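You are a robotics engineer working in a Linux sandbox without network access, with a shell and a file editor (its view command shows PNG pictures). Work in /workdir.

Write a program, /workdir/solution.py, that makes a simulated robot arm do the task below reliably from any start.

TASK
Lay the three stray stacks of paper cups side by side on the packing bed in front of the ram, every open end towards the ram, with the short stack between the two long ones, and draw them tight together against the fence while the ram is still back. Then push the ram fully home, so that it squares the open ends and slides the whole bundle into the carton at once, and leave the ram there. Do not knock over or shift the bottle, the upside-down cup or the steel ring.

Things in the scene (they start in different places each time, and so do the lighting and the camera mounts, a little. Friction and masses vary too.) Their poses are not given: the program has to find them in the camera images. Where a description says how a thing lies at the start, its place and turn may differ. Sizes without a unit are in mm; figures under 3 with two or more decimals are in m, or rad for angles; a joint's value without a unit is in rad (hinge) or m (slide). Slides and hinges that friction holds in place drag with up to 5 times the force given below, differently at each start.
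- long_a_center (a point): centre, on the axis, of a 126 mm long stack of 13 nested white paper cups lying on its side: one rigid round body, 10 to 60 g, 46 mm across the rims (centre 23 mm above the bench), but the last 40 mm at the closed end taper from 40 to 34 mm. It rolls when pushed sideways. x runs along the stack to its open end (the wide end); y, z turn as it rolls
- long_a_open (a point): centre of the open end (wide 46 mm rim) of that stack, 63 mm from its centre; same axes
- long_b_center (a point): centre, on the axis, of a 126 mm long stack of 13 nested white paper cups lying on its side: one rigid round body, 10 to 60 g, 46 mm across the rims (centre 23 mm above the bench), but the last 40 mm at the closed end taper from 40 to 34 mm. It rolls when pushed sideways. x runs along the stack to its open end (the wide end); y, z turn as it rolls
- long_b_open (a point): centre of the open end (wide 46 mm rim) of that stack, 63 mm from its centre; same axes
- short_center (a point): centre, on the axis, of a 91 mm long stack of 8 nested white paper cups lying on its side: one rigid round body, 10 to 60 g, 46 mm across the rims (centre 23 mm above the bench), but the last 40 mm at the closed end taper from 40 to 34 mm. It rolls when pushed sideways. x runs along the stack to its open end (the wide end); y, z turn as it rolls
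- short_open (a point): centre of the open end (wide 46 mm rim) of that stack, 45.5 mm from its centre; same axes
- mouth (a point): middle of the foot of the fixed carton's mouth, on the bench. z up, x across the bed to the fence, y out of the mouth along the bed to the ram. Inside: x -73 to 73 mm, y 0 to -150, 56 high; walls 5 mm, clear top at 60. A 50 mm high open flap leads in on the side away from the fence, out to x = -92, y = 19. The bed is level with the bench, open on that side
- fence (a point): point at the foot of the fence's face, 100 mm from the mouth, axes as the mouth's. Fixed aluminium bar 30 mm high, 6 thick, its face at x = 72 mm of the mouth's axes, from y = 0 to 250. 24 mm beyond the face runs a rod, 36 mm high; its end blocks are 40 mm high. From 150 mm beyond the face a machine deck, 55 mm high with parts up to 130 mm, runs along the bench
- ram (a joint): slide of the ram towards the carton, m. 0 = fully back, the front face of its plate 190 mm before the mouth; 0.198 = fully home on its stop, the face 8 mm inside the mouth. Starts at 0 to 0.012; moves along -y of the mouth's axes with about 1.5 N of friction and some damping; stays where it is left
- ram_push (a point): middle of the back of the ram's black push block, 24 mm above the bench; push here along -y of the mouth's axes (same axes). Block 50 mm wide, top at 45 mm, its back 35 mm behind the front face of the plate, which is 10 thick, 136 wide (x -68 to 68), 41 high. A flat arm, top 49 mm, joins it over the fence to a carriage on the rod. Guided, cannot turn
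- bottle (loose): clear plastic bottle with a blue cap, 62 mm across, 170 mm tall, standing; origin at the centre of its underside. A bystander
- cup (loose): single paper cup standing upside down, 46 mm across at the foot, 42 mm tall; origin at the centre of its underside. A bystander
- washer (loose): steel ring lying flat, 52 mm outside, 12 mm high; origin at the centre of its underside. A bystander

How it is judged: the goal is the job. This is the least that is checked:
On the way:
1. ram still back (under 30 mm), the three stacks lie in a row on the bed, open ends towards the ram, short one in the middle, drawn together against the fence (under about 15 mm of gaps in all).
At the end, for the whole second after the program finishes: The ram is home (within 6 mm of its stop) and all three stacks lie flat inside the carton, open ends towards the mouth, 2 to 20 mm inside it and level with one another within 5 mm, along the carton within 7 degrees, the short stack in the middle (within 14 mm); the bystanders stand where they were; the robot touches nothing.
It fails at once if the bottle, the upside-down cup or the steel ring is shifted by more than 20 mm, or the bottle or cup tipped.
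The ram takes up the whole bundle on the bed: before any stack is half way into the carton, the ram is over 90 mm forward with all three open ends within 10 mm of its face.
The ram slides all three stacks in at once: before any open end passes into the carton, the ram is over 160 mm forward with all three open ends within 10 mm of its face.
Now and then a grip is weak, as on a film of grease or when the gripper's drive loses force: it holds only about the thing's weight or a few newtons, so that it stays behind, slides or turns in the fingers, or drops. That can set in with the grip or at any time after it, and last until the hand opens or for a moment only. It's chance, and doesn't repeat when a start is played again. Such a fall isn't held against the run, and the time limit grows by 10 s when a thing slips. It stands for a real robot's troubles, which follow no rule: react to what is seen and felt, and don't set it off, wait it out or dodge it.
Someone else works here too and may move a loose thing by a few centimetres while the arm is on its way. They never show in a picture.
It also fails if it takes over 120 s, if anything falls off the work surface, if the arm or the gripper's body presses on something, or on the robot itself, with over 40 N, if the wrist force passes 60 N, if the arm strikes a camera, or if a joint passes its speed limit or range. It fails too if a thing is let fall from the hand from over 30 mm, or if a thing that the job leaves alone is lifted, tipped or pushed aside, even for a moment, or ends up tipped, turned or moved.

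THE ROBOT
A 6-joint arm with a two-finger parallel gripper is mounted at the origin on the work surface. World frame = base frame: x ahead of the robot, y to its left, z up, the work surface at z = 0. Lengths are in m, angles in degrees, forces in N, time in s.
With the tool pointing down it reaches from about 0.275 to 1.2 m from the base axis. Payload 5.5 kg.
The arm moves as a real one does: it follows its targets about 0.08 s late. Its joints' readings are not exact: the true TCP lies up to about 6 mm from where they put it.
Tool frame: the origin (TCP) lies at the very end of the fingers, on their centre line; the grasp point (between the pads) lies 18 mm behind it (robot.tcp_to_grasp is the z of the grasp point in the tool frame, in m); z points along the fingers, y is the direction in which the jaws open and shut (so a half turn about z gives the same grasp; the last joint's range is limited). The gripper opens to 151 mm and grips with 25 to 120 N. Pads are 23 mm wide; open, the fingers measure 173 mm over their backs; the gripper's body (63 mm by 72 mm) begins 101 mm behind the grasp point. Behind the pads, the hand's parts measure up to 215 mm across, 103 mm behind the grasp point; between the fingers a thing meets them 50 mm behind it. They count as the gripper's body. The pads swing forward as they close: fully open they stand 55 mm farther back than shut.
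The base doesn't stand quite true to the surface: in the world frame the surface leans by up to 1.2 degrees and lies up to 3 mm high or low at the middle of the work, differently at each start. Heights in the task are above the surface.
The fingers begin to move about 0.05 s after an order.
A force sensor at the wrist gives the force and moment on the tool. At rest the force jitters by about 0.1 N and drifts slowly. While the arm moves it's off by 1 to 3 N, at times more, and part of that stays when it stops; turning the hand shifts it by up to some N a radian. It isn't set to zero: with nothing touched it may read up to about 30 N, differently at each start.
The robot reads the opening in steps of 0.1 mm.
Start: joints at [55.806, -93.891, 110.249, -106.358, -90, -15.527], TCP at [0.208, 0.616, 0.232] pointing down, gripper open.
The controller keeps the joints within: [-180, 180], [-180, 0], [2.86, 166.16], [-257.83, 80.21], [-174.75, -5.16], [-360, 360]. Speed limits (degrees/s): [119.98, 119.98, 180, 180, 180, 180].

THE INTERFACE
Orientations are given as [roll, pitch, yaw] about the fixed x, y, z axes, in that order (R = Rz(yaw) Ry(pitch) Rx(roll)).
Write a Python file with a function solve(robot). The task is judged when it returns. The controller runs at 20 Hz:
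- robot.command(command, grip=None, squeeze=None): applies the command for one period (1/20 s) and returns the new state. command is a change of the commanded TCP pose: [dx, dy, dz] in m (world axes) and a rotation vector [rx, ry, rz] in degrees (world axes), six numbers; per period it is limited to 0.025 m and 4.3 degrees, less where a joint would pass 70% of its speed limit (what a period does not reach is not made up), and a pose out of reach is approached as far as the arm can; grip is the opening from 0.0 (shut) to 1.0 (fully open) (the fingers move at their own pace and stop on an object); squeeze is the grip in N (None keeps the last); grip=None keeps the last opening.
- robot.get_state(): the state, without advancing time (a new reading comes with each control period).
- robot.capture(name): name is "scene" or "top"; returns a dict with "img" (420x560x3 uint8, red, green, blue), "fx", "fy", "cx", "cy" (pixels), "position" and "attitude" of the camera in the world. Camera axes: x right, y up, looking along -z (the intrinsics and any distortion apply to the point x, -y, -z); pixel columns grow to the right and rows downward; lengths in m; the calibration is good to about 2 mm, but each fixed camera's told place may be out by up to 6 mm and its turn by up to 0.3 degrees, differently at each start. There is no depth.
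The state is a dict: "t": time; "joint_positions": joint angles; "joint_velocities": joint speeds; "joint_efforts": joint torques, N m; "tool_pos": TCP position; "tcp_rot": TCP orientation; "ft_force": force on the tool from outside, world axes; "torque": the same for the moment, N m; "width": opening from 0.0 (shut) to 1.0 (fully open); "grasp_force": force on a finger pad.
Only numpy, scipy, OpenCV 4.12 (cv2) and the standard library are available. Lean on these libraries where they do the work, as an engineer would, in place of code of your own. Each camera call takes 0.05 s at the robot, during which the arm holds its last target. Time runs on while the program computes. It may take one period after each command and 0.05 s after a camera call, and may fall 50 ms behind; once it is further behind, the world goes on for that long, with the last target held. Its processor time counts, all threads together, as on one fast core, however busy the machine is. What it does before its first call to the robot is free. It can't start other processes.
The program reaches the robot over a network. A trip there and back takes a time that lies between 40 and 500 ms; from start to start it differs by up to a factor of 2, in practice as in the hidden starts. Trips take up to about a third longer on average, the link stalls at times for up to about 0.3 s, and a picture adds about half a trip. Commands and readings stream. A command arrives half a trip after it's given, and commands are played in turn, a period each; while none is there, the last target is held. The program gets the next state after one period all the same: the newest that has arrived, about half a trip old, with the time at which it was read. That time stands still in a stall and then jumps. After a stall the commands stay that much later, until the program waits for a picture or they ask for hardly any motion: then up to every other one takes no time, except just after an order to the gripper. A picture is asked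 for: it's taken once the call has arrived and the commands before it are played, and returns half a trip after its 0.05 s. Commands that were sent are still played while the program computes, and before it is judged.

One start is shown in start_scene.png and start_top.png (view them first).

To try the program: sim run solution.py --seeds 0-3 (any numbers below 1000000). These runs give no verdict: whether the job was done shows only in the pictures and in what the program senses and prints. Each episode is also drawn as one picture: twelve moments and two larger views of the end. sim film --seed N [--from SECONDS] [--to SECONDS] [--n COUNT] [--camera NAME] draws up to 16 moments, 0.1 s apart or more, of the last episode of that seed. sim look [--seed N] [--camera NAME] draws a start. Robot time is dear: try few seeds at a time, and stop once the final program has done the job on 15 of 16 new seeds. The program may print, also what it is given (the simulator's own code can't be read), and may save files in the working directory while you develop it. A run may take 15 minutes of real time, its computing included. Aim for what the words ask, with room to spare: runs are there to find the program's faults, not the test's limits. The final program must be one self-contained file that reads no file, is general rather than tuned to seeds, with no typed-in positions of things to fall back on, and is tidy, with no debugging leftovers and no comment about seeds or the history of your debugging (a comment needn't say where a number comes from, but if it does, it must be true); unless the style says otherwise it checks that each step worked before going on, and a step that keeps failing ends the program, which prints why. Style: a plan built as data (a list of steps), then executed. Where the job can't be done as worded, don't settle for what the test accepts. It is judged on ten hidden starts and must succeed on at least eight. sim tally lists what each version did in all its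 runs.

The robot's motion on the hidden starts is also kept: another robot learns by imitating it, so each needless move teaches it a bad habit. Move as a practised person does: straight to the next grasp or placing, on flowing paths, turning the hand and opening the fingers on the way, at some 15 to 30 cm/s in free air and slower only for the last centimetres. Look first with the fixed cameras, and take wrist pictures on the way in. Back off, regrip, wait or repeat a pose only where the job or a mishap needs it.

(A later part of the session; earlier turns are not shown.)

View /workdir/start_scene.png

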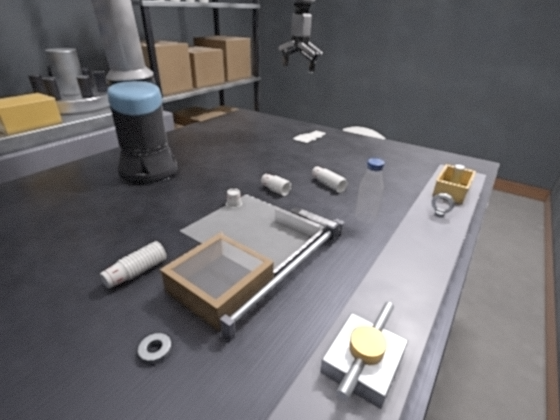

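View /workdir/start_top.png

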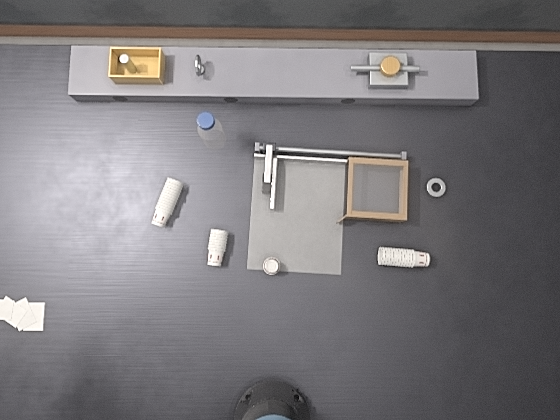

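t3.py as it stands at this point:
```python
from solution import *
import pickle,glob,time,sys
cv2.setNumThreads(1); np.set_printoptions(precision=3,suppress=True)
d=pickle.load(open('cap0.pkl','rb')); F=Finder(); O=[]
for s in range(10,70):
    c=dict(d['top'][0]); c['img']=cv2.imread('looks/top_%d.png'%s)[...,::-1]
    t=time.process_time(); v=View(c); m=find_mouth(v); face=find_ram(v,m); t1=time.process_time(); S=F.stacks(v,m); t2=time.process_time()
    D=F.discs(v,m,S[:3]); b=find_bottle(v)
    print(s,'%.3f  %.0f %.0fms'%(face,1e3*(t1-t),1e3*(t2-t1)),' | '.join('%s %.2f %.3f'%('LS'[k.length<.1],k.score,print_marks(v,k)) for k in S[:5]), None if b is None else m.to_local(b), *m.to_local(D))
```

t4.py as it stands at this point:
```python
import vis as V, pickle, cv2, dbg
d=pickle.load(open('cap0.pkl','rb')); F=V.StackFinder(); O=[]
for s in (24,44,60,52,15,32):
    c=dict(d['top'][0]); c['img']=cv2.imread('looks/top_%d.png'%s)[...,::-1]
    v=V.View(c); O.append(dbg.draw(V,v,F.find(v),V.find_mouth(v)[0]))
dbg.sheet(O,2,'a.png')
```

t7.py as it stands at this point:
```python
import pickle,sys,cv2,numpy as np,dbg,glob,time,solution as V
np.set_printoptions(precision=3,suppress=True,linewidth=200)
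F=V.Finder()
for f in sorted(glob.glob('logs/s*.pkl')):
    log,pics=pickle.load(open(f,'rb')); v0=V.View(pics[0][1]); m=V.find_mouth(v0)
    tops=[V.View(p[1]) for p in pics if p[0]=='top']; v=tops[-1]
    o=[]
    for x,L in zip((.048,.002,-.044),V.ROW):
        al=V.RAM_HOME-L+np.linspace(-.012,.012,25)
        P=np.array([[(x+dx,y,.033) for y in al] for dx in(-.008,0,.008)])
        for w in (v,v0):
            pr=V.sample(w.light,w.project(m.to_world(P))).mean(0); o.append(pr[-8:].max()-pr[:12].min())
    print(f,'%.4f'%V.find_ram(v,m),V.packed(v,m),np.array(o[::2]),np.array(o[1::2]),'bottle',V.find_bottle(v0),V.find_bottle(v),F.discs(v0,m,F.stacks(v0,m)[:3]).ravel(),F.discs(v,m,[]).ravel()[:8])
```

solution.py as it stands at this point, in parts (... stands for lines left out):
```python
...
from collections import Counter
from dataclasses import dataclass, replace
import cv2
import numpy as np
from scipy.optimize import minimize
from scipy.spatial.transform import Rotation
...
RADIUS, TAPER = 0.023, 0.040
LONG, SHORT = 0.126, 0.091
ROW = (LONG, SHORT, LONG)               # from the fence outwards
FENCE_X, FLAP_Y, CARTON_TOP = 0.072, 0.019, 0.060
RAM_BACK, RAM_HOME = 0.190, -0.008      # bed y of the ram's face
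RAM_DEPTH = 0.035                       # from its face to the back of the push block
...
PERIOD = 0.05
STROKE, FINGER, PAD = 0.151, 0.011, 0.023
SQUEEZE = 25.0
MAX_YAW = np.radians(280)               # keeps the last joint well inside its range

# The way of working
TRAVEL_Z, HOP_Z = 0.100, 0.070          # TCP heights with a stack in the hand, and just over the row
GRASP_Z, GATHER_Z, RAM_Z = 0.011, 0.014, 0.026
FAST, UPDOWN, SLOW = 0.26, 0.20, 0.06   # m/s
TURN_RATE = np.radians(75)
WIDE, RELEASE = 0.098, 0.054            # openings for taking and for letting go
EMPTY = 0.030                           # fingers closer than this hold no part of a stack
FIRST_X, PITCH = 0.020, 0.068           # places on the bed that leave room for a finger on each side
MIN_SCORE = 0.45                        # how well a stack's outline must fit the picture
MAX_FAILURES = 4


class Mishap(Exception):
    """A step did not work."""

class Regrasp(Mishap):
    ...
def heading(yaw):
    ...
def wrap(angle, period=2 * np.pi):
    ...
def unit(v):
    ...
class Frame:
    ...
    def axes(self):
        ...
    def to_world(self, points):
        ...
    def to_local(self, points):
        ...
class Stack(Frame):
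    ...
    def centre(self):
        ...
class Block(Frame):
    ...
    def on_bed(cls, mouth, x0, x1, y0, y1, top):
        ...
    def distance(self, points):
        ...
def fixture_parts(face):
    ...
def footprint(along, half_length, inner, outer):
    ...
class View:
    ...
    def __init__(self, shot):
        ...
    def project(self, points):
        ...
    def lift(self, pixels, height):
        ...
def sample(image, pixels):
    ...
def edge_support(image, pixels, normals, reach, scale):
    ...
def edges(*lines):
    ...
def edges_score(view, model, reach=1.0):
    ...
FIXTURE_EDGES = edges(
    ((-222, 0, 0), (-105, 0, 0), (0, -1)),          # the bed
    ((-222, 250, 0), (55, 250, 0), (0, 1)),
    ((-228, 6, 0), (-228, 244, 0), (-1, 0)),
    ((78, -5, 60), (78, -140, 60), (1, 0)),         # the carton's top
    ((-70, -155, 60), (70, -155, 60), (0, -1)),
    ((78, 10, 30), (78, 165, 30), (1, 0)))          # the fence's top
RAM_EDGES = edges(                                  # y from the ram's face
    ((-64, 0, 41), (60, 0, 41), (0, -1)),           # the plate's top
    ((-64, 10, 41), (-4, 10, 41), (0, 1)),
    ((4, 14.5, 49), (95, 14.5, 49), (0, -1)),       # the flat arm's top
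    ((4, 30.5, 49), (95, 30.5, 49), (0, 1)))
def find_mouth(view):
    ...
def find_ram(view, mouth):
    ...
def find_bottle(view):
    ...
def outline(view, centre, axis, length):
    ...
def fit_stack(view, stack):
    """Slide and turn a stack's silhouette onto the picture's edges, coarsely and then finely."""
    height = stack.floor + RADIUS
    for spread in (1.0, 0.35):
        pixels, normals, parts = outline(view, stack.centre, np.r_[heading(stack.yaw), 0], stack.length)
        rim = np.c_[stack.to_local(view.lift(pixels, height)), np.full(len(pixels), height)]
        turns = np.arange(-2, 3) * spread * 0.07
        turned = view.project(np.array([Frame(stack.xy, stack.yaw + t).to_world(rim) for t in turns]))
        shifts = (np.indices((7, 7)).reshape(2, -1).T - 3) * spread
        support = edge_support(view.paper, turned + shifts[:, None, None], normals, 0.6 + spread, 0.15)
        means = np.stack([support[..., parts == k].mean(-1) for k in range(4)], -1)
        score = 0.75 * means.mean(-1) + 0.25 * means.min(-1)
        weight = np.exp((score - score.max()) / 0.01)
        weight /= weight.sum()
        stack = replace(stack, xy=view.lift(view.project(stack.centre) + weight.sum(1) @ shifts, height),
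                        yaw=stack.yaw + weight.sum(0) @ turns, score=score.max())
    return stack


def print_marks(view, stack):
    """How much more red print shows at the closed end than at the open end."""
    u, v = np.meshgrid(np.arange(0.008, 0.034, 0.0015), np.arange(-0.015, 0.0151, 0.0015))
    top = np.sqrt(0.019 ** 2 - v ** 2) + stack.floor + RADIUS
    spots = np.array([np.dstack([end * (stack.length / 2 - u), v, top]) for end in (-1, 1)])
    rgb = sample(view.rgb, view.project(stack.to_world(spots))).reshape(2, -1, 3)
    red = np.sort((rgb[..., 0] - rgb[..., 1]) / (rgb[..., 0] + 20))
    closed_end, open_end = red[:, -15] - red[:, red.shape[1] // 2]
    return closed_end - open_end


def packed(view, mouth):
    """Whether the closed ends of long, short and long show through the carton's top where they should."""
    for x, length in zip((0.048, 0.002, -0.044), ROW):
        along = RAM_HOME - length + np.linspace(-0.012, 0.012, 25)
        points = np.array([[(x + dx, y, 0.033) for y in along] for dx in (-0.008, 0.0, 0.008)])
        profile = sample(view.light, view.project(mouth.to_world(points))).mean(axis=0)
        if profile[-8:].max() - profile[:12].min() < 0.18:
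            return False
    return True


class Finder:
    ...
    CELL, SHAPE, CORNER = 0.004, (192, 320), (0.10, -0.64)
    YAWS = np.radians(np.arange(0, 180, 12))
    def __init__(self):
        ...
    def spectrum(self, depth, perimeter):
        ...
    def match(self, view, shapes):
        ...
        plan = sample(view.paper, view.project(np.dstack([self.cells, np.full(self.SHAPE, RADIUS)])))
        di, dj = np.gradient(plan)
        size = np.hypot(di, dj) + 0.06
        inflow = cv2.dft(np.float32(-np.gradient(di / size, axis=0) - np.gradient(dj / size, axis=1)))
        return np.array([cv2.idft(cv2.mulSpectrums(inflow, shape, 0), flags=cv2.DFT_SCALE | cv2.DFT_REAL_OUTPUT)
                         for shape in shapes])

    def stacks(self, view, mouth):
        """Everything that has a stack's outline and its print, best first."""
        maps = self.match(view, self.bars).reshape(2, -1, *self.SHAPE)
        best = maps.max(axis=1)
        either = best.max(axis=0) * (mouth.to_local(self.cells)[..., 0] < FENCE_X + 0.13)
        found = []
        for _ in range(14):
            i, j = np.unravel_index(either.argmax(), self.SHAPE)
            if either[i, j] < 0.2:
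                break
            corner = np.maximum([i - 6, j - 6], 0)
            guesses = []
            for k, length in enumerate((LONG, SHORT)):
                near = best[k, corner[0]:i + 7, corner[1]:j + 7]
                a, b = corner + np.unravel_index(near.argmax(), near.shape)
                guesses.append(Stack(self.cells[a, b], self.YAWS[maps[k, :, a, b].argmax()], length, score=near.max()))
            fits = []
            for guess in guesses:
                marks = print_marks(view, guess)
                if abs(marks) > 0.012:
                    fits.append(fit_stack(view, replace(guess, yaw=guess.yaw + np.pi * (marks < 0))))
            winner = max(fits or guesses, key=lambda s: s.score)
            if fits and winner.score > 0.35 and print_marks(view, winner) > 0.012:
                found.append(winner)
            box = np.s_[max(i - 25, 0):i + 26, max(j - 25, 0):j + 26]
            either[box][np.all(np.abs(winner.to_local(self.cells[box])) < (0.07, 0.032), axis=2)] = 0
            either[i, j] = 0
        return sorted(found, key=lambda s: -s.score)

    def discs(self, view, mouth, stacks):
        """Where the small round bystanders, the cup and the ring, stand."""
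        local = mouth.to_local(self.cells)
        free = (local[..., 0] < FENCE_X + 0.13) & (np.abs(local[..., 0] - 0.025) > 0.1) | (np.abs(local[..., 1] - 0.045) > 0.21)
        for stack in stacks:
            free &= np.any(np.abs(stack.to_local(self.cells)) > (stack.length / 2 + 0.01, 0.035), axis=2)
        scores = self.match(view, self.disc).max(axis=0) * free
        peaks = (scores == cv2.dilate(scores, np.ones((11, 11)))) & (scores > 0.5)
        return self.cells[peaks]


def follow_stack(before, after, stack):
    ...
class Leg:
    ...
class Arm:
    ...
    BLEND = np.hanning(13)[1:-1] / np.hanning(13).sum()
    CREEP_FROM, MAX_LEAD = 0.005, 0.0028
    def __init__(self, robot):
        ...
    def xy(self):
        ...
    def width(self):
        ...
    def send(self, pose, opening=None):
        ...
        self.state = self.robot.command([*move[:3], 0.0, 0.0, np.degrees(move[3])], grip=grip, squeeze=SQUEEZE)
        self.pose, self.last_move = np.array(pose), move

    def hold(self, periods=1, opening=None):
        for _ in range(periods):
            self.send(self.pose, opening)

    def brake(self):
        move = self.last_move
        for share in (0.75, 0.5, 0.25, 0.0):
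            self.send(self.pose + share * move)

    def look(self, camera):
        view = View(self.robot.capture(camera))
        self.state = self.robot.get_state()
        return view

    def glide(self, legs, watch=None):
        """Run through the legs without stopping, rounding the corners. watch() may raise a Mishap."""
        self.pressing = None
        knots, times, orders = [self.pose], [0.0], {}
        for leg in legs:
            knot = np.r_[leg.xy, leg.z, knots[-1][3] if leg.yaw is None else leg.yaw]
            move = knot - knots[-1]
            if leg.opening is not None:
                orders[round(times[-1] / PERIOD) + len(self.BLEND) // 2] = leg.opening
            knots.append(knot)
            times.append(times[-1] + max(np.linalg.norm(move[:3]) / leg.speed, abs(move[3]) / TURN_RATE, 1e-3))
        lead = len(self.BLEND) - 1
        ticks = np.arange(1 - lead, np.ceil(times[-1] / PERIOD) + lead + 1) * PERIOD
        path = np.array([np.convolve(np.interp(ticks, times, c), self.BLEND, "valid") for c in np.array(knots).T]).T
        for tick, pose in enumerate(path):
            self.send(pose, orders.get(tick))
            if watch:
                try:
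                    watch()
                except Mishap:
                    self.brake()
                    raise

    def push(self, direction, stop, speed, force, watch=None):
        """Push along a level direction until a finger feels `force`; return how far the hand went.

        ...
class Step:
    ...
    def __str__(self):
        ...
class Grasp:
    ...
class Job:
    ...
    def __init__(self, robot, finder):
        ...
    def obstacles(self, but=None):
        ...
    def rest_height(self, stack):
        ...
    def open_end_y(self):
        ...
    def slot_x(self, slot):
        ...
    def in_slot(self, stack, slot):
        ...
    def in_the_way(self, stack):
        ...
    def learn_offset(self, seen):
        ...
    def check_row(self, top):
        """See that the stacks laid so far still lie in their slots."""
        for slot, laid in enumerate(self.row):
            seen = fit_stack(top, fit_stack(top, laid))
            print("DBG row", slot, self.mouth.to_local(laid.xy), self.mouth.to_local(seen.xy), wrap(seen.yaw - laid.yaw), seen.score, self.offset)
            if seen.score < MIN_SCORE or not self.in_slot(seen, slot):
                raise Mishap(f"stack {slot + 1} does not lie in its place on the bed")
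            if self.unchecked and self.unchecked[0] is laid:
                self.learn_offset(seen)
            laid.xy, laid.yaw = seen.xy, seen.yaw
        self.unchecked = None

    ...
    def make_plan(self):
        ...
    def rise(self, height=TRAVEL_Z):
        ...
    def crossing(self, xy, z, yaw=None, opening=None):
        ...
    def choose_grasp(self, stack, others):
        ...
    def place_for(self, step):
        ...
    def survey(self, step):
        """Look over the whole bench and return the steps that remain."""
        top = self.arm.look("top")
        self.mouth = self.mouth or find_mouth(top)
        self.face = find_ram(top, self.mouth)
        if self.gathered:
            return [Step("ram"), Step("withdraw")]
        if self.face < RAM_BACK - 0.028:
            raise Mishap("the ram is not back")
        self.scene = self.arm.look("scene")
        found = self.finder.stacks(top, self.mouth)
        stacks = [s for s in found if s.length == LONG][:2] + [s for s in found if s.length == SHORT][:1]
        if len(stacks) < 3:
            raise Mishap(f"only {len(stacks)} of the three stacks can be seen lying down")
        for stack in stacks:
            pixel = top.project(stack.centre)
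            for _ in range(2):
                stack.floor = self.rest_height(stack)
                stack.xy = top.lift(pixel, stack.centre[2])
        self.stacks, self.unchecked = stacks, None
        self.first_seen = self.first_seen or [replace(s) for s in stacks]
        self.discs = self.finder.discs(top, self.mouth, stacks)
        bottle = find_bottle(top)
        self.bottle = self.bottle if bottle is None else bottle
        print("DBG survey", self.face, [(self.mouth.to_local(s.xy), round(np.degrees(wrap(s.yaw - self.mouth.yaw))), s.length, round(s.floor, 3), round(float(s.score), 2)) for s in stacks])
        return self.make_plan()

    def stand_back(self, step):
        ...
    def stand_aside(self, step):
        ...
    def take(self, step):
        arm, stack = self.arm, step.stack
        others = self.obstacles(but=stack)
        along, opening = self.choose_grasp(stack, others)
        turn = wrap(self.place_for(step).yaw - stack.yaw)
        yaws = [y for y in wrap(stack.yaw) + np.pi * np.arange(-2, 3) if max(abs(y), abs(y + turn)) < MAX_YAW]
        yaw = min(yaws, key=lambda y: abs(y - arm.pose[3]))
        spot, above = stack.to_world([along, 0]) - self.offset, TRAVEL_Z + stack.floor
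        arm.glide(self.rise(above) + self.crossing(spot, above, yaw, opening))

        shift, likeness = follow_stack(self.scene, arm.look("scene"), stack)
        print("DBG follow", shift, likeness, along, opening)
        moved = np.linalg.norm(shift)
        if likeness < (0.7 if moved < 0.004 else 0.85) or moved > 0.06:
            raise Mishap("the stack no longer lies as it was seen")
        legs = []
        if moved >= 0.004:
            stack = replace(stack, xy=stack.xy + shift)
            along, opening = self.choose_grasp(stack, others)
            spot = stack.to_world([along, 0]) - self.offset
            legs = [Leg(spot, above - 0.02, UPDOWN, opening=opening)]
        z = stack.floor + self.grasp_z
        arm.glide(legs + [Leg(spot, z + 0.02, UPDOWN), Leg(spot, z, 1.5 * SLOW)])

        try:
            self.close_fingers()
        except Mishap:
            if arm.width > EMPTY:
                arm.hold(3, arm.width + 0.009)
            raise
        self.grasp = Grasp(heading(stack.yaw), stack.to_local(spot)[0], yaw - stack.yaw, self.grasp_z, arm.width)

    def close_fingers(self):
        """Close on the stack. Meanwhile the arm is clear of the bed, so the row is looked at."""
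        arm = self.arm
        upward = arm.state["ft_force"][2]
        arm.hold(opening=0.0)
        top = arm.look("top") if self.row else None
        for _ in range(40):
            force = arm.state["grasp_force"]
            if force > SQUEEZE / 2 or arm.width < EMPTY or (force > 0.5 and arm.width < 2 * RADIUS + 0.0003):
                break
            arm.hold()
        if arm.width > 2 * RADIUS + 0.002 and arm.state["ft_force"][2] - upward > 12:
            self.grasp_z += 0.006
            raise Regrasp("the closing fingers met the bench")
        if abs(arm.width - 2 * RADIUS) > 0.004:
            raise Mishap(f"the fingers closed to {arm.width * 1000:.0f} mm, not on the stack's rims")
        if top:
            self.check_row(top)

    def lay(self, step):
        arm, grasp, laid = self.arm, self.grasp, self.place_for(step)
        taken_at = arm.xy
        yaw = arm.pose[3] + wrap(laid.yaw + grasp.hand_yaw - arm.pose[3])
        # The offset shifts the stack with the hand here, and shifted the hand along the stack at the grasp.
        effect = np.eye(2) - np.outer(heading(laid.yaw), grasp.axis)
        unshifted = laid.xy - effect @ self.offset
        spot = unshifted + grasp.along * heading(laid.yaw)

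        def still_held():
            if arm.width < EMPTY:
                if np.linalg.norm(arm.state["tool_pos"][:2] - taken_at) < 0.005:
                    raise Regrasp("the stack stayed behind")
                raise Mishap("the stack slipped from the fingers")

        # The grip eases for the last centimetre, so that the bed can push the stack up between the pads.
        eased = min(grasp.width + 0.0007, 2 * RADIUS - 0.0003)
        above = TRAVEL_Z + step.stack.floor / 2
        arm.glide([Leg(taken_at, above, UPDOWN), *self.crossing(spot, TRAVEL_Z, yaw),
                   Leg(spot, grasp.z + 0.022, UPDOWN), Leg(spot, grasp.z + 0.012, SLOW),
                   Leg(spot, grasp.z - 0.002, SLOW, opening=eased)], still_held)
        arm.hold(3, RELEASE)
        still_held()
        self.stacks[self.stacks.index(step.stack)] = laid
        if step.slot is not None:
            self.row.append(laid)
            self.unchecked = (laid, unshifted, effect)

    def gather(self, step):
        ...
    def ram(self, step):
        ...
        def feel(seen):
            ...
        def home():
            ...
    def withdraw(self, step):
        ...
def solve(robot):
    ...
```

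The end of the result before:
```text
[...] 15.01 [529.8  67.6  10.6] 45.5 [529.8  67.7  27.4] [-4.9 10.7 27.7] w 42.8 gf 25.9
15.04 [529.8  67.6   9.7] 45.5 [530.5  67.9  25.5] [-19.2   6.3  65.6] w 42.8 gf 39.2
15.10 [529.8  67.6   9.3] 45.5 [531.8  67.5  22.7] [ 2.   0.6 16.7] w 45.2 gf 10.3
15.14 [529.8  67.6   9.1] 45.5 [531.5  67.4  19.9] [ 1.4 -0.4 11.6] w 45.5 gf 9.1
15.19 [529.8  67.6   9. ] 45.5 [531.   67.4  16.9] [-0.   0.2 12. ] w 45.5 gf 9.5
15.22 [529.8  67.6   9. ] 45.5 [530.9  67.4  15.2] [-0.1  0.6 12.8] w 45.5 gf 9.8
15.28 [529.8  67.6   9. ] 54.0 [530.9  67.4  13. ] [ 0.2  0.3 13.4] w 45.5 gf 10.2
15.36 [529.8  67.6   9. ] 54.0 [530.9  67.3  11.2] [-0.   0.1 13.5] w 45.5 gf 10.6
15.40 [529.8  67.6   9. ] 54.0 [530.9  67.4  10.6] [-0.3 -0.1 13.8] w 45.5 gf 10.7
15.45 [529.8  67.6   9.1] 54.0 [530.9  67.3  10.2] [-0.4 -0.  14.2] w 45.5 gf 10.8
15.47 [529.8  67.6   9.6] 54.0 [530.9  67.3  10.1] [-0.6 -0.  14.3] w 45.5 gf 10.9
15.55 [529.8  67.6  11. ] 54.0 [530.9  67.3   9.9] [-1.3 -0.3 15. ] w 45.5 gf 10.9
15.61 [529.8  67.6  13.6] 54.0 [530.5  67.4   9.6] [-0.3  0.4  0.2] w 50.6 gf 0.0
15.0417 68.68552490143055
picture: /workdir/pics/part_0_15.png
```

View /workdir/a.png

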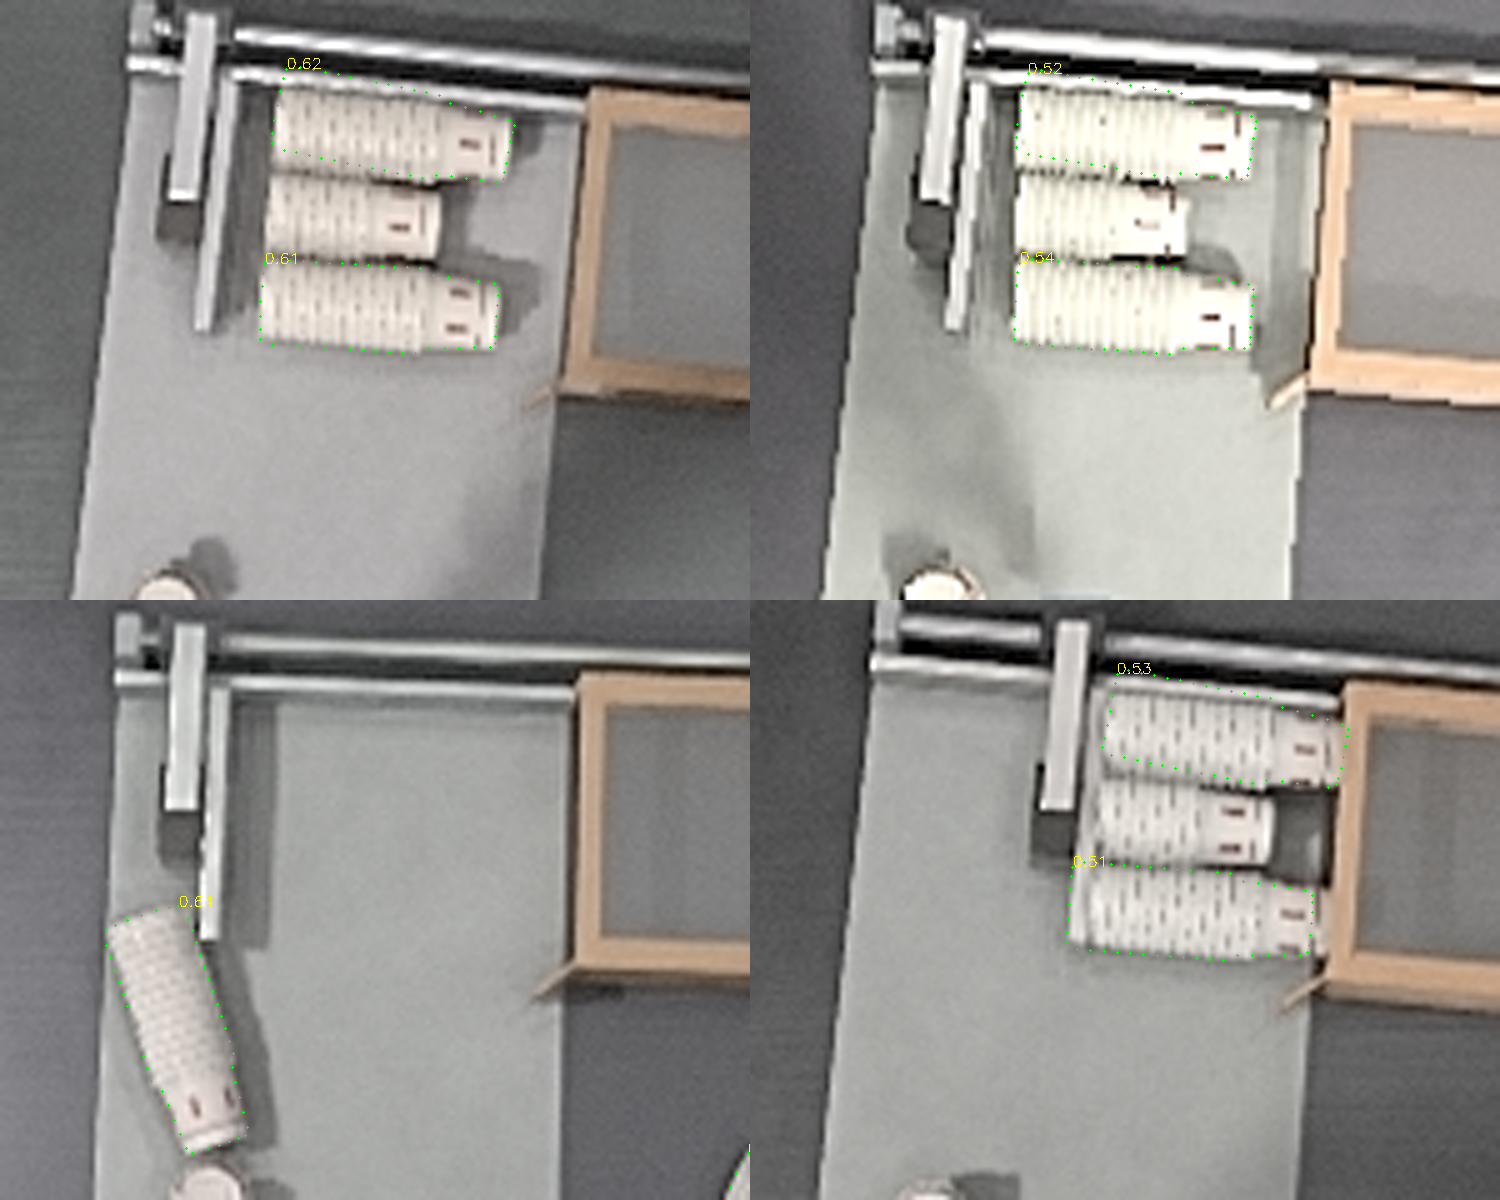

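```bash
cd /workdir; cat > t9.py <<'E'
import pickle,sys,cv2,numpy as np,dbg,solution as V
np.set_printoptions(precision=3,suppress=True,linewidth=200)
F=V.Finder()
for s,k in((10,3),(11,3)):
    log,pics=pickle.load(open('logs/s%d.pkl'%s,'rb')); m=V.find_mouth(V.View(pics[0][1]))
    v=V.View([p for p in pics if p[0]=='top'][k][1])
    maps=F.match(v,F.bars).reshape(2,-1,*F.SHAPE)
    for x,L in zip((.049,.003,-.043),V.ROW):
        st=V.Stack(m.to_world([x,.165-L/2]),m.yaw+np.pi/2,L)
        f=V.fit_stack(v,st); i,j=np.round((st.xy-F.CORNER)/F.CELL).astype(int)
        px,n,parts=V.outline(v,st.centre,np.r_[V.heading(st.yaw),0],L)
        prof=np.array([V.sample(v.paper,px+d*n) for d in (-3,-2,-1,0,1,2,3)])
        print(s,L,m.to_local(f.xy),'%.2f'%f.score,'marks %.3f'%V.print_marks(v,f),'flux',maps[:,:,i-2:i+3,j-2:j+3].max(axis=(1,2,3)))
        for k2 in range(2): print('    ',prof[:,parts==k2][:,5:].mean(1)-prof[0,parts==k2][5:].mean())
E
python3 t9.py
```

```text
10 0.126 [0.053 0.101] 0.61 marks 0.033 flux [0.518 0.405]
     [ 0.    -0.045 -0.148 -0.34  -0.398 -0.224 -0.079]
     [ 0.    -0.091 -0.219 -0.215 -0.109 -0.214 -0.683]
10 0.091 [0.002 0.118] 0.46 marks 0.030 flux [0.188 0.28 ]
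     [ 0.    -0.056 -0.162 -0.32  -0.327 -0.176 -0.064]
     [ 0.    -0.095 -0.199 -0.179 -0.077  0.004  0.051]
10 0.126 [-0.045  0.099] 0.61 marks 0.041 flux [0.508 0.415]
     [ 0.    -0.028 -0.101 -0.247 -0.375 -0.399 -0.387]
     [ 0.    -0.109 -0.28  -0.382 -0.282 -0.063  0.058]
11 0.126 [0.053 0.102] 0.53 marks 0.091 flux [0.452 0.386]
     [ 0.    -0.034 -0.148 -0.369 -0.446 -0.269 -0.11 ]
     [ 0.    -0.082 -0.213 -0.239 -0.144 -0.27  -0.908]
11 0.091 [0.001 0.116] 0.37 marks 0.060 flux [0.198 0.227]
     [ 0.    -0.031 -0.145 -0.338 -0.352 -0.165 -0.048]
     [ 0.    -0.119 -0.25  -0.184 -0.027  0.064  0.097]
11 0.126 [-0.046  0.095] 0.54 marks 0.057 flux [0.486 0.488]
     [ 0.    -0.01  -0.039 -0.108 -0.217 -0.26  -0.252]
     [ 0.    -0.128 -0.351 -0.473 -0.297 -0.02   0.052]
```

```bash
cd /workdir; python3 - <<'E'
s=open('solution.py').read()
def rep(a,b):
    global s
    assert s.count(a)==1,(s.count(a),a); s=s.replace(a,b)
rep('''        support = edge_support(view.paper, turned + shifts[:, None, None], normals, 0.6 + spread, 0.15)
''','''        tries = turned + shifts[:, None, None]
        # The sides are also tested a pixel further in: a stack darkens there even where it touches another.
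        inset = (parts < 2)[:, None] * normals
        support = sum(edge_support(view.paper, p, normals, 0.6 + spread, 0.15) for p in (tries, tries - inset)) / 2
''')
rep('''def packed(view''','''def patchiness(view, stack):
    """How much the brightness varies from one part of a stack's top to another."""
    u, v = np.meshgrid(np.linspace(-1, 1, 40) * (stack.length / 2 - 0.006), [-0.006, 0.0, 0.006], indexing="ij")
    top = stack.to_world(np.dstack([u, v, np.full(u.shape, stack.floor + 0.042)]))
    return np.ptp(np.percentile(sample(view.paper, view.project(top)).reshape(5, -1), 65, axis=1))


def packed(view''')
rep("for _ in range(14):","for _ in range(30):")
rep("if either[i, j] < 0.2:","if either[i, j] < 0.15:")
open('solution.py','w').write(s)
E
cat > t10.py <<'E'
import pickle,sys,cv2,glob,numpy as np,dbg,solution as V
F=V.Finder(); T=[];N=[]
d=pickle.load(open('cap0.pkl','rb'))
views=[]
for s in range(10,70):
    c=dict(d['top'][0]); c['img']=cv2.imread('looks/top_%d.png'%s)[...,::-1]; v=V.View(c); views.append(('look%d'%s,v,V.find_mouth(v),3))
for f in sorted(glob.glob('logs/s*.pkl')):
    log,pics=pickle.load(open(f,'rb')); tops=[p for p in pics if p[0]=='top']; m=V.find_mouth(V.View(tops[0][1]))
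    for k,p in enumerate(tops[1:]):
        if V.find_ram(V.View(p[1]),m)>.17: views.append((f+str(k+1),V.View(p[1]),m,2 if p[2]['tool_pos'][2]<.05 else 3))
for name,v,m,n in views:
    S=F.stacks(v,m)
    for i,k in enumerate(S): (T if i<n else N).append((round(float(k.score),2),round(float(V.print_marks(v,k)),3),round(float(V.patchiness(v,k)),2),name,k.length,tuple(np.round(m.to_local(k.xy),3).tolist())))
    if len(S)<n: print('missing',name)
print(len(T),len(N))
for key in (lambda r:r[0],lambda r:r[1],lambda r:-r[2]):
    print('true'); [print('  ',r) for r in sorted(T,key=key)[:8]]
print('false'); [print('  ',r) for r in sorted(N,reverse=True)[:25]]
print('false, even'); [print('  ',r) for r in sorted([r for r in N if r[2]<.2],reverse=True)[:15]]
E
python3 t10.py
```

```text
missing logs/s10.pkl3
missing logs/s10.pkl5
missing logs/s10.pkl6
273 95
true
   (0.37, 0.033, 0.31, 'logs/s11.pkl4', 0.126, (0.084, -0.064))
   (0.38, 0.093, 0.53, 'logs/s11.pkl3', 0.091, (-0.004, -0.196))
   (0.38, 0.089, 0.61, 'logs/s11.pkl5', 0.091, (-0.005, -0.196))
   (0.38, 0.084, 0.6, 'logs/s11.pkl6', 0.091, (-0.005, -0.196))
   (0.46, 0.1, 0.05, 'logs/s11.pkl3', 0.126, (0.053, 0.102))
   (0.47, 0.05, 0.04, 'logs/s11.pkl4', 0.126, (0.052, 0.102))
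   (0.47, 0.051, 0.04, 'logs/s11.pkl5', 0.126, (0.052, 0.102))
   (0.47, 0.05, 0.03, 'logs/s11.pkl6', 0.126, (0.052, 0.102))
true
   (0.66, 0.018, 0.04, 'logs/s1.pkl1', 0.126, (0.014, 0.103))
   (0.69, 0.021, 0.03, 'logs/s1.pkl2', 0.126, (0.014, 0.102))
   (0.79, 0.022, 0.01, 'look62', 0.126, (-0.191, -0.135))
   (0.63, 0.024, 0.04, 'logs/s1.pkl2', 0.091, (-0.053, 0.12))
   (0.78, 0.025, 0.07, 'look68', 0.126, (-0.058, 0.45))
   (0.74, 0.026, 0.06, 'look19', 0.126, (-0.188, -0.12))
   (0.68, 0.026, 0.03, 'logs/s10.pkl2', 0.126, (0.018, 0.102))
   (0.7, 0.026, 0.04, 'logs/s3.pkl1', 0.126, (0.023, 0.101))
true
   (0.38, 0.089, 0.61, 'logs/s11.pkl5', 0.091, (-0.005, -0.196))
   (0.38, 0.084, 0.6, 'logs/s11.pkl6', 0.091, (-0.005, -0.196))
   (0.38, 0.093, 0.53, 'logs/s11.pkl3', 0.091, (-0.004, -0.196))
   (0.6, 0.031, 0.35, 'logs/s14.pkl1', 0.091, (-0.172, 0.322))
   (0.37, 0.033, 0.31, 'logs/s11.pkl4', 0.126, (0.084, -0.064))
   (0.8, 0.052, 0.25, 'look33', 0.126, (-0.076, 0.469))
   (0.63, 0.045, 0.19, 'logs/s8.pkl2', 0.091, (-0.047, 0.12))
   (0.78, 0.068, 0.14, 'look43', 0.126, (-0.066, 0.467))
false
   (0.7, 0.034, 0.03, 'logs/s3.pkl2', 0.091, (-0.045, 0.117))
   (0.64, 0.039, 0.56, 'logs/s10.pkl1', 0.091, (-0.176, 0.308))
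   (0.63, 0.024, 0.04, 'logs/s1.pkl2', 0.091, (-0.053, 0.12))
   (0.61, 0.062, 0.05, 'logs/s12.pkl2', 0.091, (-0.047, 0.121))
   (0.6, 0.032, 0.08, 'logs/s14.pkl1', 0.126, (0.018, 0.096))
   (0.6, 0.032, 0.07, 'logs/s14.pkl2', 0.126, (0.018, 0.096))
   (0.58, 0.031, 0.31, 'logs/s14.pkl1', 0.091, (-0.17, 0.323))
   (0.56, 0.04, 0.84, 'logs/s7.pkl1', 0.091, (-0.187, 0.333))
   (0.56, 0.025, 0.38, 'logs/s0.pkl2', 0.126, (-0.042, 0.131))
   (0.56, 0.025, 0.38, 'logs/s0.pkl2', 0.126, (-0.042, 0.131))
   (0.49, 0.042, 0.12, 'logs/s15.pkl1', 0.126, (-0.317, -0.036))
   (0.48, 0.092, 0.73, 'logs/s0.pkl2', 0.126, (-0.16, 0.336))
   (0.47, 0.056, 0.61, 'logs/s9.pkl2', 0.126, (-0.169, 0.33))
   (0.47, 0.038, 0.1, 'logs/s14.pkl2', 0.126, (-0.315, -0.019))
   (0.47, 0.035, 0.62, 'logs/s6.pkl2', 0.091, (-0.19, -0.105))
   (0.46, 0.031, 1.05, 'logs/s5.pkl2', 0.091, (-0.234, 0.291))
   (0.46, 0.031, 1.05, 'logs/s5.pkl2', 0.091, (-0.234, 0.291))
   (0.46, 0.014, 0.78, 'logs/s5.pkl2', 0.091, (-0.211, 0.303))
   (0.45, 0.04, 0.55, 'logs/s15.pkl2', 0.126, (-0.174, 0.307))
   (0.44, 0.05, 0.13, 'logs/s13.pkl2', 0.126, (-0.337, -0.067))
   (0.44, 0.032, 0.07, 'logs/s11.pkl1', 0.126, (-0.198, 0.566))
   (0.44, 0.029, 0.71, 'look65', 0.091, (-0.207, 0.2))
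   (0.44, 0.029, 0.24, 'logs/s7.pkl4', 0.126, (-0.316, -0.056))
   (0.43, 0.033, 0.23, 'logs/s7.pkl2', 0.126, (-0.316, -0.059))
   (0.43, 0.017, 0.27, 'look32', 0.091, (0.056, 0.224))
false, even
   (0.7, 0.034, 0.03, 'logs/s3.pkl2', 0.091, (-0.045, 0.117))
   (0.63, 0.024, 0.04, 'logs/s1.pkl2', 0.091, (-0.053, 0.12))
   (0.61, 0.062, 0.05, 'logs/s12.pkl2', 0.091, (-0.047, 0.121))
   (0.6, 0.032, 0.08, 'logs/s14.pkl1', 0.126, (0.018, 0.096))
   (0.6, 0.032, 0.07, 'logs/s14.pkl2', 0.126, (0.018, 0.096))
   (0.49, 0.042, 0.12, 'logs/s15.pkl1', 0.126, (-0.317, -0.036))
   (0.47, 0.038, 0.1, 'logs/s14.pkl2', 0.126, (-0.315, -0.019))
   (0.44, 0.05, 0.13, 'logs/s13.pkl2', 0.126, (-0.337, -0.067))
   (0.44, 0.032, 0.07, 'logs/s11.pkl1', 0.126, (-0.198, 0.566))
   (0.42, 0.023, 0.17, 'logs/s10.pkl2', 0.091, (-0.338, -0.02))
   (0.41, 0.041, 0.16, 'logs/s4.pkl2', 0.091, (-0.334, -0.047))
   (0.4, 0.036, 0.17, 'logs/s12.pkl2', 0.091, (-0.311, -0.092))
   (0.4, 0.036, 0.04, 'logs/s1.pkl2', 0.091, (-0.325, 0.001))
   (0.4, 0.031, 0.09, 'logs/s5.pkl1', 0.126, (-0.319, -0.038))
   (0.4, 0.021, 0.17, 'logs/s4.pkl1', 0.091, (-0.183, 0.587))
```

```bash
cd /workdir; python3 - <<'E'
s=open('solution.py').read()
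def rep(a,b):
    global s
    assert s.count(a)==1,(s.count(a),a); s=s.replace(a,b)
a=s.index("    def stacks(self, view, mouth):"); b=s.index("    def discs(self")
s=s[:a]+'''    def guesses(self, view, mouth):
        """At each promising place, best first: the long and the short stack that would fit there."""
        maps = self.match(view, self.bars).reshape(2, -1, *self.SHAPE)
        best = maps.max(axis=1)
        either = best.max(axis=0) * (mouth.to_local(self.cells)[..., 0] < FENCE_X + 0.13)
        for _ in range(24):
            i, j = np.unravel_index(either.argmax(), self.SHAPE)
            corner, pair = np.maximum([i - 6, j - 6], 0), []
            for k, length in enumerate((LONG, SHORT)):
                near = best[k, corner[0]:i + 7, corner[1]:j + 7]
                a, b = corner + np.unravel_index(near.argmax(), near.shape)
                pair.append(Stack(self.cells[a, b], self.YAWS[maps[k, :, a, b].argmax()], length, score=near.max()))
            yield pair
            box = np.s_[max(i - 20, 0):i + 21, max(j - 20, 0):j + 21]
            local = np.abs(max(pair, key=lambda s: s.score).to_local(self.cells[box]))
            either[box][np.all(local < (0.05, 0.026), axis=2)] = 0
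            either[i, j] = 0

    def stacks(self, view, mouth):
        """The two long stacks and the short one, as far as they can be seen."""
        fits, found = [], []

        def consider(guesses):
            for guess in guesses:
                marks = print_marks(view, guess)
                if abs(marks) > MIN_MARKS:
                    fit = fit_stack(view, replace(guess, yaw=guess.yaw + np.pi * (marks < 0)))
                    if looks_right(view, fit):
                        fits.append(fit)
            found.clear()
            for fit in sorted(fits, key=lambda s: -s.score):
                wanted = sum(s.length == fit.length for s in found) < ROW.count(fit.length)
                if wanted and not any(np.all(np.abs(s.to_local(fit.xy)) < (s.length / 2, 0.03)) for s in found):
                    found.append(fit)

        for pair in self.guesses(view, mouth):
            consider(pair)
            if sum(s.score > 0.55 for s in found) == 3:
                return found
        # A stack that touches others along its sides hardly shows in the search, so try beside those found.
        for stack in list(found):
            consider(Stack(stack.to_world([end * (stack.length - length) / 2, side * 2 * RADIUS]), stack.yaw, length)
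                     for length in (LONG, SHORT) for side in (-1, 1) for end in (-1, 1))
        return found

'''+s[b:]
rep('''    closed_end, open_end = red[:, -15] - red[:, red.shape[1] // 2]
    return closed_end - open_end
''','''    closed_end, open_end = red[:, -15] - np.maximum(red[:, red.shape[1] // 2], np.percentile(red, 65))
    return closed_end - open_end
''')
rep('''def packed(view''','''def looks_right(view, stack):
    return stack.score > MIN_SCORE and print_marks(view, stack) > MIN_MARKS and patchiness(view, stack) < 0.3


def packed(view''')
rep("MIN_SCORE = 0.45                        # how well a stack's outline must fit the picture","MIN_SCORE, MIN_MARKS = 0.36, 0.012      # how well a stack's outline and its print must show")
rep('''        found = self.finder.stacks(top, self.mouth)
        stacks = [s for s in found if s.length == LONG][:2] + [s for s in found if s.length == SHORT][:1]
''','''        stacks = self.finder.stacks(top, self.mouth)
''')
rep("if seen.score < MIN_SCORE or not","if seen.score < MIN_SCORE or print_marks(top, seen) < MIN_MARKS / 2 or not")
# --- grip and drop handling
rep("EMPTY = 0.030                           # fingers closer than this hold no part of a stack\n","GRIP = 0.043                            # ordered for gripping: if the stack drops, the fingers stay apart\n")
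rep('''    def brake(self):
        move = self.last_move
        for share in (0.75, 0.5, 0.25, 0.0):
            self.send(self.pose + share * move)
''','''    def brake(self, opening):
        """Come to rest over a few periods, but stop sinking at once."""
        move = self.last_move.copy()
        move[2] = max(move[2], 0.0)
        for share in (0.75, 0.5, 0.25, 0.0):
            self.send(self.pose + share * move, opening)
''')
rep('''    def glide(self, legs, watch=None):
        """Run through the legs without stopping, rounding the corners. watch() may raise a Mishap."""''','''    def glide(self, legs, abort=None):
        """Run through the legs without stopping, rounding the corners; False if abort() cut that short."""''')
rep('''            if watch:
                try:
                    watch()
                except Mishap:
                    self.brake()
                    raise
''','''            if abort and abort():
                return False
        return True
''')
rep('''            if arm.width > EMPTY:
                arm.hold(3, arm.width + 0.009)
''','''            arm.hold(3, max(arm.width + 0.008, RELEASE))
''')
rep("arm.hold(opening=0.0)","arm.hold(opening=GRIP)")
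rep("force > SQUEEZE / 2 or arm.width < EMPTY or","force > SQUEEZE / 2 or self.empty() or")
rep("if abs(arm.width - 2 * RADIUS) > 0.004:","if self.empty() or arm.width > 2 * RADIUS + 0.003:")
rep('''    def close_fingers(self):''','''    def empty(self):
        return self.arm.width < GRIP + 0.0005 and self.arm.state["grasp_force"] < 1.0

    def close_fingers(self):''')
a=s.index("        def still_held():"); b=s.index("        self.stacks[self.stacks.index")
s=s[:a]+'''        # The grip eases for the last two centimetres, so that the bed can push the stack up between the pads.
        eased = min(grasp.width + 0.0007, 2 * RADIUS - 0.0003)
        legs = [Leg(taken_at, TRAVEL_Z + step.stack.floor / 2, UPDOWN), *self.crossing(spot, TRAVEL_Z, yaw),
                Leg(spot, grasp.z + 0.020, LOWER), Leg(spot, grasp.z - 0.002, SLOW, opening=eased)]
        if not arm.glide(legs, abort=self.empty):
            stayed = np.linalg.norm(arm.state["tool_pos"][:2] - taken_at) < 0.005
            arm.brake(RELEASE)
            raise Regrasp("the stack stayed behind") if stayed else Mishap("the stack slipped from the fingers")
        arm.hold(3, RELEASE)
'''+s[b:]
rep("FAST, UPDOWN, SLOW = 0.26, 0.20, 0.06   # m/s","FAST, UPDOWN, LOWER, SLOW = 0.26, 0.20, 0.13, 0.065     # m/s")
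open('solution.py','w').write(s)
E
python3 t10.py; python3 t3.py | cut -c1-90 | awk '{print}' | head -70
```

```text
276 12
true
   (0.46, 0.093, 0.05, 'logs/s11.pkl3', 0.126, (0.053, 0.102))
   (0.47, 0.039, 0.04, 'logs/s11.pkl4', 0.126, (0.052, 0.102))
   (0.47, 0.041, 0.04, 'logs/s11.pkl5', 0.126, (0.052, 0.102))
   (0.47, 0.04, 0.03, 'logs/s11.pkl6', 0.126, (0.052, 0.102))
   (0.51, 0.036, 0.06, 'logs/s11.pkl4', 0.091, (0.001, 0.116))
   (0.51, 0.036, 0.06, 'logs/s11.pkl5', 0.091, (0.001, 0.116))
   (0.52, 0.044, 0.03, 'look44', 0.126, (-0.057, 0.467))
   (0.52, 0.055, 0.07, 'logs/s11.pkl3', 0.091, (0.002, 0.116))
true
   (0.79, 0.022, 0.01, 'look62', 0.126, (-0.191, -0.135))
   (0.66, 0.031, 0.04, 'logs/s1.pkl1', 0.126, (0.014, 0.103))
   (0.69, 0.034, 0.03, 'logs/s1.pkl2', 0.126, (0.014, 0.102))
   (0.53, 0.034, 0.1, 'logs/s11.pkl1', 0.126, (0.011, 0.102))
   (0.74, 0.035, 0.06, 'look19', 0.126, (-0.188, -0.12))
   (0.78, 0.035, 0.07, 'look68', 0.126, (-0.058, 0.45))
   (0.58, 0.035, 0.04, 'logs/s6.pkl2', 0.091, (-0.05, 0.117))
   (0.63, 0.036, 0.04, 'logs/s1.pkl2', 0.091, (-0.053, 0.12))
true
   (0.8, 0.068, 0.25, 'look33', 0.126, (-0.076, 0.469))
   (0.63, 0.057, 0.19, 'logs/s8.pkl2', 0.091, (-0.047, 0.12))
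   (0.78, 0.087, 0.14, 'look43', 0.126, (-0.066, 0.467))
   (0.74, 0.056, 0.13, 'look42', 0.126, (-0.194, 0.34))
   (0.69, 0.045, 0.13, 'logs/s0.pkl2', 0.126, (0.025, 0.103))
   (0.79, 0.042, 0.12, 'look14', 0.126, (-0.064, 0.467))
   (0.78, 0.072, 0.12, 'look43', 0.126, (-0.176, 0.311))
   (0.78, 0.061, 0.12, 'look50', 0.126, (-0.067, 0.46))
false
   (0.47, 0.051, 0.1, 'logs/s14.pkl2', 0.126, (-0.315, -0.019))
   (0.44, 0.02, 0.24, 'logs/s7.pkl4', 0.126, (-0.316, -0.056))
   (0.43, 0.024, 0.23, 'logs/s7.pkl2', 0.126, (-0.316, -0.059))
   (0.41, 0.045, 0.1, 'logs/s15.pkl1', 0.091, (-0.297, -0.03))
   (0.41, 0.016, 0.24, 'logs/s3.pkl2', 0.126, (-0.268, -0.089))
   (0.41, 0.013, 0.11, 'logs/s11.pkl1', 0.091, (0.056, 0.223))
   (0.4, 0.016, 0.04, 'logs/s1.pkl1', 0.091, (-0.197, 0.607))
   (0.39, 0.04, 0.07, 'logs/s4.pkl1', 0.091, (-0.187, 0.553))
   (0.38, 0.047, 0.17, 'logs/s10.pkl2', 0.126, (-0.346, -0.026))
   (0.38, 0.018, 0.12, 'logs/s2.pkl2', 0.126, (-0.279, -0.079))
   (0.37, 0.038, 0.14, 'logs/s6.pkl2', 0.126, (-0.353, -0.051))
   (0.36, 0.033, 0.16, 'logs/s5.pkl1', 0.091, (0.082, -0.113))
false, even
   (0.47, 0.051, 0.1, 'logs/s14.pkl2', 0.126, (-0.315, -0.019))
   (0.41, 0.045, 0.1, 'logs/s15.pkl1', 0.091, (-0.297, -0.03))
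   (0.41, 0.013, 0.11, 'logs/s11.pkl1', 0.091, (0.056, 0.223))
   (0.4, 0.016, 0.04, 'logs/s1.pkl1', 0.091, (-0.197, 0.607))
   (0.39, 0.04, 0.07, 'logs/s4.pkl1', 0.091, (-0.187, 0.553))
   (0.38, 0.047, 0.17, 'logs/s10.pkl2', 0.126, (-0.346, -0.026))
   (0.38, 0.018, 0.12, 'logs/s2.pkl2', 0.126, (-0.279, -0.079))
   (0.37, 0.038, 0.14, 'logs/s6.pkl2', 0.126, (-0.353, -0.051))
   (0.36, 0.033, 0.16, 'logs/s5.pkl1', 0.091, (0.082, -0.113))
10 0.185  50 47ms L 0.79 0.042 | S 0.77 0.052 | L 0.73 0.044 [0.096 0.37 ] [-0.217  0.191]
11 0.186  47 68ms S 0.82 0.045 | L 0.80 0.043 | L 0.76 0.050 [0.109 0.361] [-0.216  0.18 ]
12 0.184  38 70ms S 0.80 0.063 | L 0.80 0.070 | L 0.72 0.057 [0.121 0.344] [-0.203  0.191]
13 0.186  46 45ms S 0.79 0.057 | L 0.71 0.053 | L 0.59 0.055 [0.113 0.357] [-0.206  0.185]
14 0.178  46 70ms L 0.81 0.063 | S 0.81 0.054 | L 0.79 0.042 [0.12  0.349] [-0.523 -0.265]
15 0.187  31 73ms L 0.76 0.059 | L 0.73 0.054 | S 0.72 0.063 [0.107 0.375] [-0.527  0.084]
16 0.182  48 50ms S 0.84 0.060 | L 0.83 0.054 | L 0.77 0.047 [0.098 0.352] [-0.213  0.184]
17 0.179  49 61ms L 0.79 0.059 | S 0.77 0.053 | L 0.77 0.051 [0.113 0.338] [-0.217  0.186]
18 0.182  38 45ms S 0.80 0.056 | L 0.80 0.048 | L 0.77 0.046 [0.106 0.362] [-0.209  0.19 ]
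19 0.180  44 61ms S 0.80 0.041 | L 0.79 0.048 | L 0.74 0.035 [0.106 0.36 ] [-0.219  0.19 ]
20 0.186  30 67ms L 0.80 0.078 | S 0.79 0.070 | L 0.71 0.047 [0.096 0.346] [-0.211  0.181]
21 0.186  48 46ms L 0.83 0.066 | S 0.74 0.047 | L 0.70 0.037 None [-0.207  0.183] [ 0.009 
22 0.184  47 61ms S 0.79 0.049 | L 0.75 0.073 | L 0.73 0.053 [0.103 0.373] [-0.218  0.186]
23 0.178  39 44ms L 0.79 0.060 | L 0.78 0.048 | S 0.77 0.049 [0.11  0.356] [-0.209  0.188]
24 0.183  44 77ms S 0.81 0.065 | L 0.78 0.066 | L 0.57 0.053 [0.106 0.352] [-0.215  0.189]
25 0.187  34 71ms L 0.79 0.051 | S 0.78 0.042 | L 0.76 0.046 [0.109 0.351] [-0.216  0.184]
26 0.179  45 43ms S 0.79 0.047 | L 0.79 0.039 | L 0.77 0.040 [0.106 0.364] [-0.209  0.192]
27 0.191  49 63ms L 0.84 0.064 | L 0.80 0.061 | S 0.72 0.057 [0.098 0.37 ] [-0.202  0.172]
28 0.180  29 54ms L 0.81 0.045 | L 0.79 0.037 | S 0.78 0.050 [0.105 0.341] [-0.216  0.187]
29 0.186  43 62ms L 0.78 0.063 | L 0.72 0.062 | S 0.64 0.073 [0.1  0.38] [-0.212  0.184] [
30 0.186  43 59ms L 0.78 0.050 | L 0.77 0.051 | S 0.68 0.056 [0.117 0.36 ] [-0.21   0.172]
31 0.175  45 38ms L 0.82 0.066 | S 0.82 0.059 | L 0.80 0.053 [0.103 0.36 ] [-0.21   0.186]
32 0.186  28 64ms L 0.80 0.056 | S 0.64 0.053 | L 0.63 0.053 [0.102 0.342] [-0.206  0.175]
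33 0.181  43 60ms L 0.80 0.068 | S 0.77 0.090 | L 0.76 0.053 [0.111 0.36 ] [-0.211  0.181]
34 0.186  41 55ms L 0.79 0.069 | S 0.78 0.061 | L 0.73 0.056 [0.098 0.348] [-0.509  0.454]
35 0.189  34 71ms L 0.77 0.067 | L 0.76 0.050 | S 0.74 0.056 [0.115 0.364] [-0.221  0.185]
36 0.187  49 47ms L 0.80 0.069 | L 0.77 0.071 | S 0.76 0.073 [0.11  0.345] [-0.508  0.145]
37 0.187  46 59ms S 0.80 0.072 | L 0.75 0.055 | L 0.65 0.043 [0.12 0.34] [-0.214  0.184] [
38 0.186  27 56ms L 0.80 0.053 | S 0.78 0.047 | L 0.72 0.049 [0.106 0.346] [-0.538 -0.174]
39 0.186  47 57ms S 0.80 0.072 | L 0.73 0.070 | L 0.66 0.053 [0.115 0.368] [-0.216  0.176]
40 0.185  27 40ms S 0.77 0.065 | L 0.74 0.054 | L 0.71 0.040 [0.116 0.367] [-0.214  0.181]
41 0.179  27 37ms S 0.77 0.068 | L 0.76 0.062 | L 0.74 0.058 [0.121 0.347] [-0.21   0.179]
42 0.180  25 39ms S 0.76 0.066 | L 0.75 0.059 | L 0.74 0.056 [0.104 0.37 ] [-0.211  0.193]
43 0.187  27 37ms L 0.78 0.087 | L 0.78 0.072 | S 0.78 0.082 [0.124 0.376] [-0.21  0.19] [
44 0.180  27 104ms L 0.84 0.050 | S 0.80 0.061 | L 0.52 0.044 [0.117 0.356] [-0.205  0.174
45 0.188  26 41ms L 0.78 0.068 | L 0.77 0.054 | S 0.76 0.056 [0.121 0.365] [-0.223  0.193]
46 0.180  26 32ms L 0.80 0.065 | L 0.77 0.042 | S 0.77 0.060 [0.096 0.352] [-0.21   0.173]
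47 0.182  27 41ms L 0.79 0.054 | L 0.78 0.061 | S 0.70 0.052 None [-0.578  0.555] [-0.223 
48 0.186  28 41ms S 0.80 0.074 | L 0.78 0.063 | L 0.72 0.073 [0.115 0.37 ] [-0.211  0.19 ]
49 0.188  27 40ms S 0.78 0.069 | L 0.72 0.048 | L 0.71 0.042 None [-0.217  0.178] [ 0.034 
50 0.182  27 37ms S 0.80 0.098 | L 0.78 0.061 | L 0.78 0.056 [0.101 0.368] [-0.214  0.175]
51 0.180  28 36ms L 0.81 0.067 | L 0.80 0.053 | S 0.80 0.071 [0.118 0.356] [-0.217  0.171]
52 0.184  25 32ms L 0.81 0.062 | S 0.80 0.057 | L 0.62 0.050 [0.106 0.364] [-0.209  0.177]
53 0.185  25 33ms L 0.79 0.064 | L 0.76 0.068 | S 0.70 0.069 [0.114 0.341] [-0.221  0.173]
54 0.187  25 34ms L 0.76 0.062 | L 0.75 0.054 | S 0.75 0.045 [0.117 0.344] [ 0.017 -0.213]
55 0.176  25 37ms L 0.80 0.045 | L 0.79 0.061 | S 0.79 0.075 [0.109 0.369] [-0.212  0.174]
56 0.182  25 35ms L 0.78 0.050 | S 0.78 0.054 | L 0.77 0.044 [0.093 0.352] [-0.214  0.181]
57 0.180  25 35ms L 0.78 0.042 | L 0.78 0.064 | S 0.77 0.060 [0.103 0.361] [-0.211  0.198]
58 0.185  25 35ms L 0.80 0.055 | S 0.78 0.051 | L 0.76 0.041 [0.118 0.356] [-0.221  0.189]
59 0.179  26 37ms S 0.80 0.061 | L 0.75 0.053 | L 0.67 0.049 [0.111 0.348] [-0.553  0.228]
60 0.191  26 92ms S 0.79 0.051 | L 0.76 0.051 | L 0.55 0.046 [0.097 0.345] [-0.222  0.181]
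61 0.180  28 36ms S 0.80 0.059 | L 0.78 0.055 | L 0.78 0.050 [0.097 0.337] [-0.206  0.189]
62 0.184  28 35ms L 0.82 0.068 | L 0.79 0.022 | S 0.78 0.050 [0.097 0.371] [-0.219  0.184]
63 0.179  25 42ms S 0.79 0.061 | L 0.72 0.061 | L 0.71 0.062 [0.099 0.369] [-0.207  0.177]
64 0.179  26 42ms S 0.77 0.056 | L 0.75 0.054 | L 0.74 0.051 [0.119 0.365] [-0.212  0.177]
65 0.180  27 33ms L 0.79 0.078 | S 0.79 0.089 | L 0.78 0.085 [0.112 0.378] [-0.204  0.175]
66 0.184  28 40ms S 0.79 0.049 | L 0.79 0.039 | L 0.72 0.040 [0.104 0.359] [-0.517  0.264]
67 0.182  28 41ms L 0.79 0.060 | L 0.75 0.049 | S 0.75 0.057 [0.109 0.347] [-0.22   0.178]
68 0.189  25 35ms L 0.78 0.035 | L 0.78 0.043 | S 0.69 0.047 [0.113 0.366] [-0.219  0.183]
69 0.182  29 45ms L 0.80 0.051 | S 0.79 0.052 | L 0.78 0.048 [0.111 0.339] [-0.537  0.107]
```

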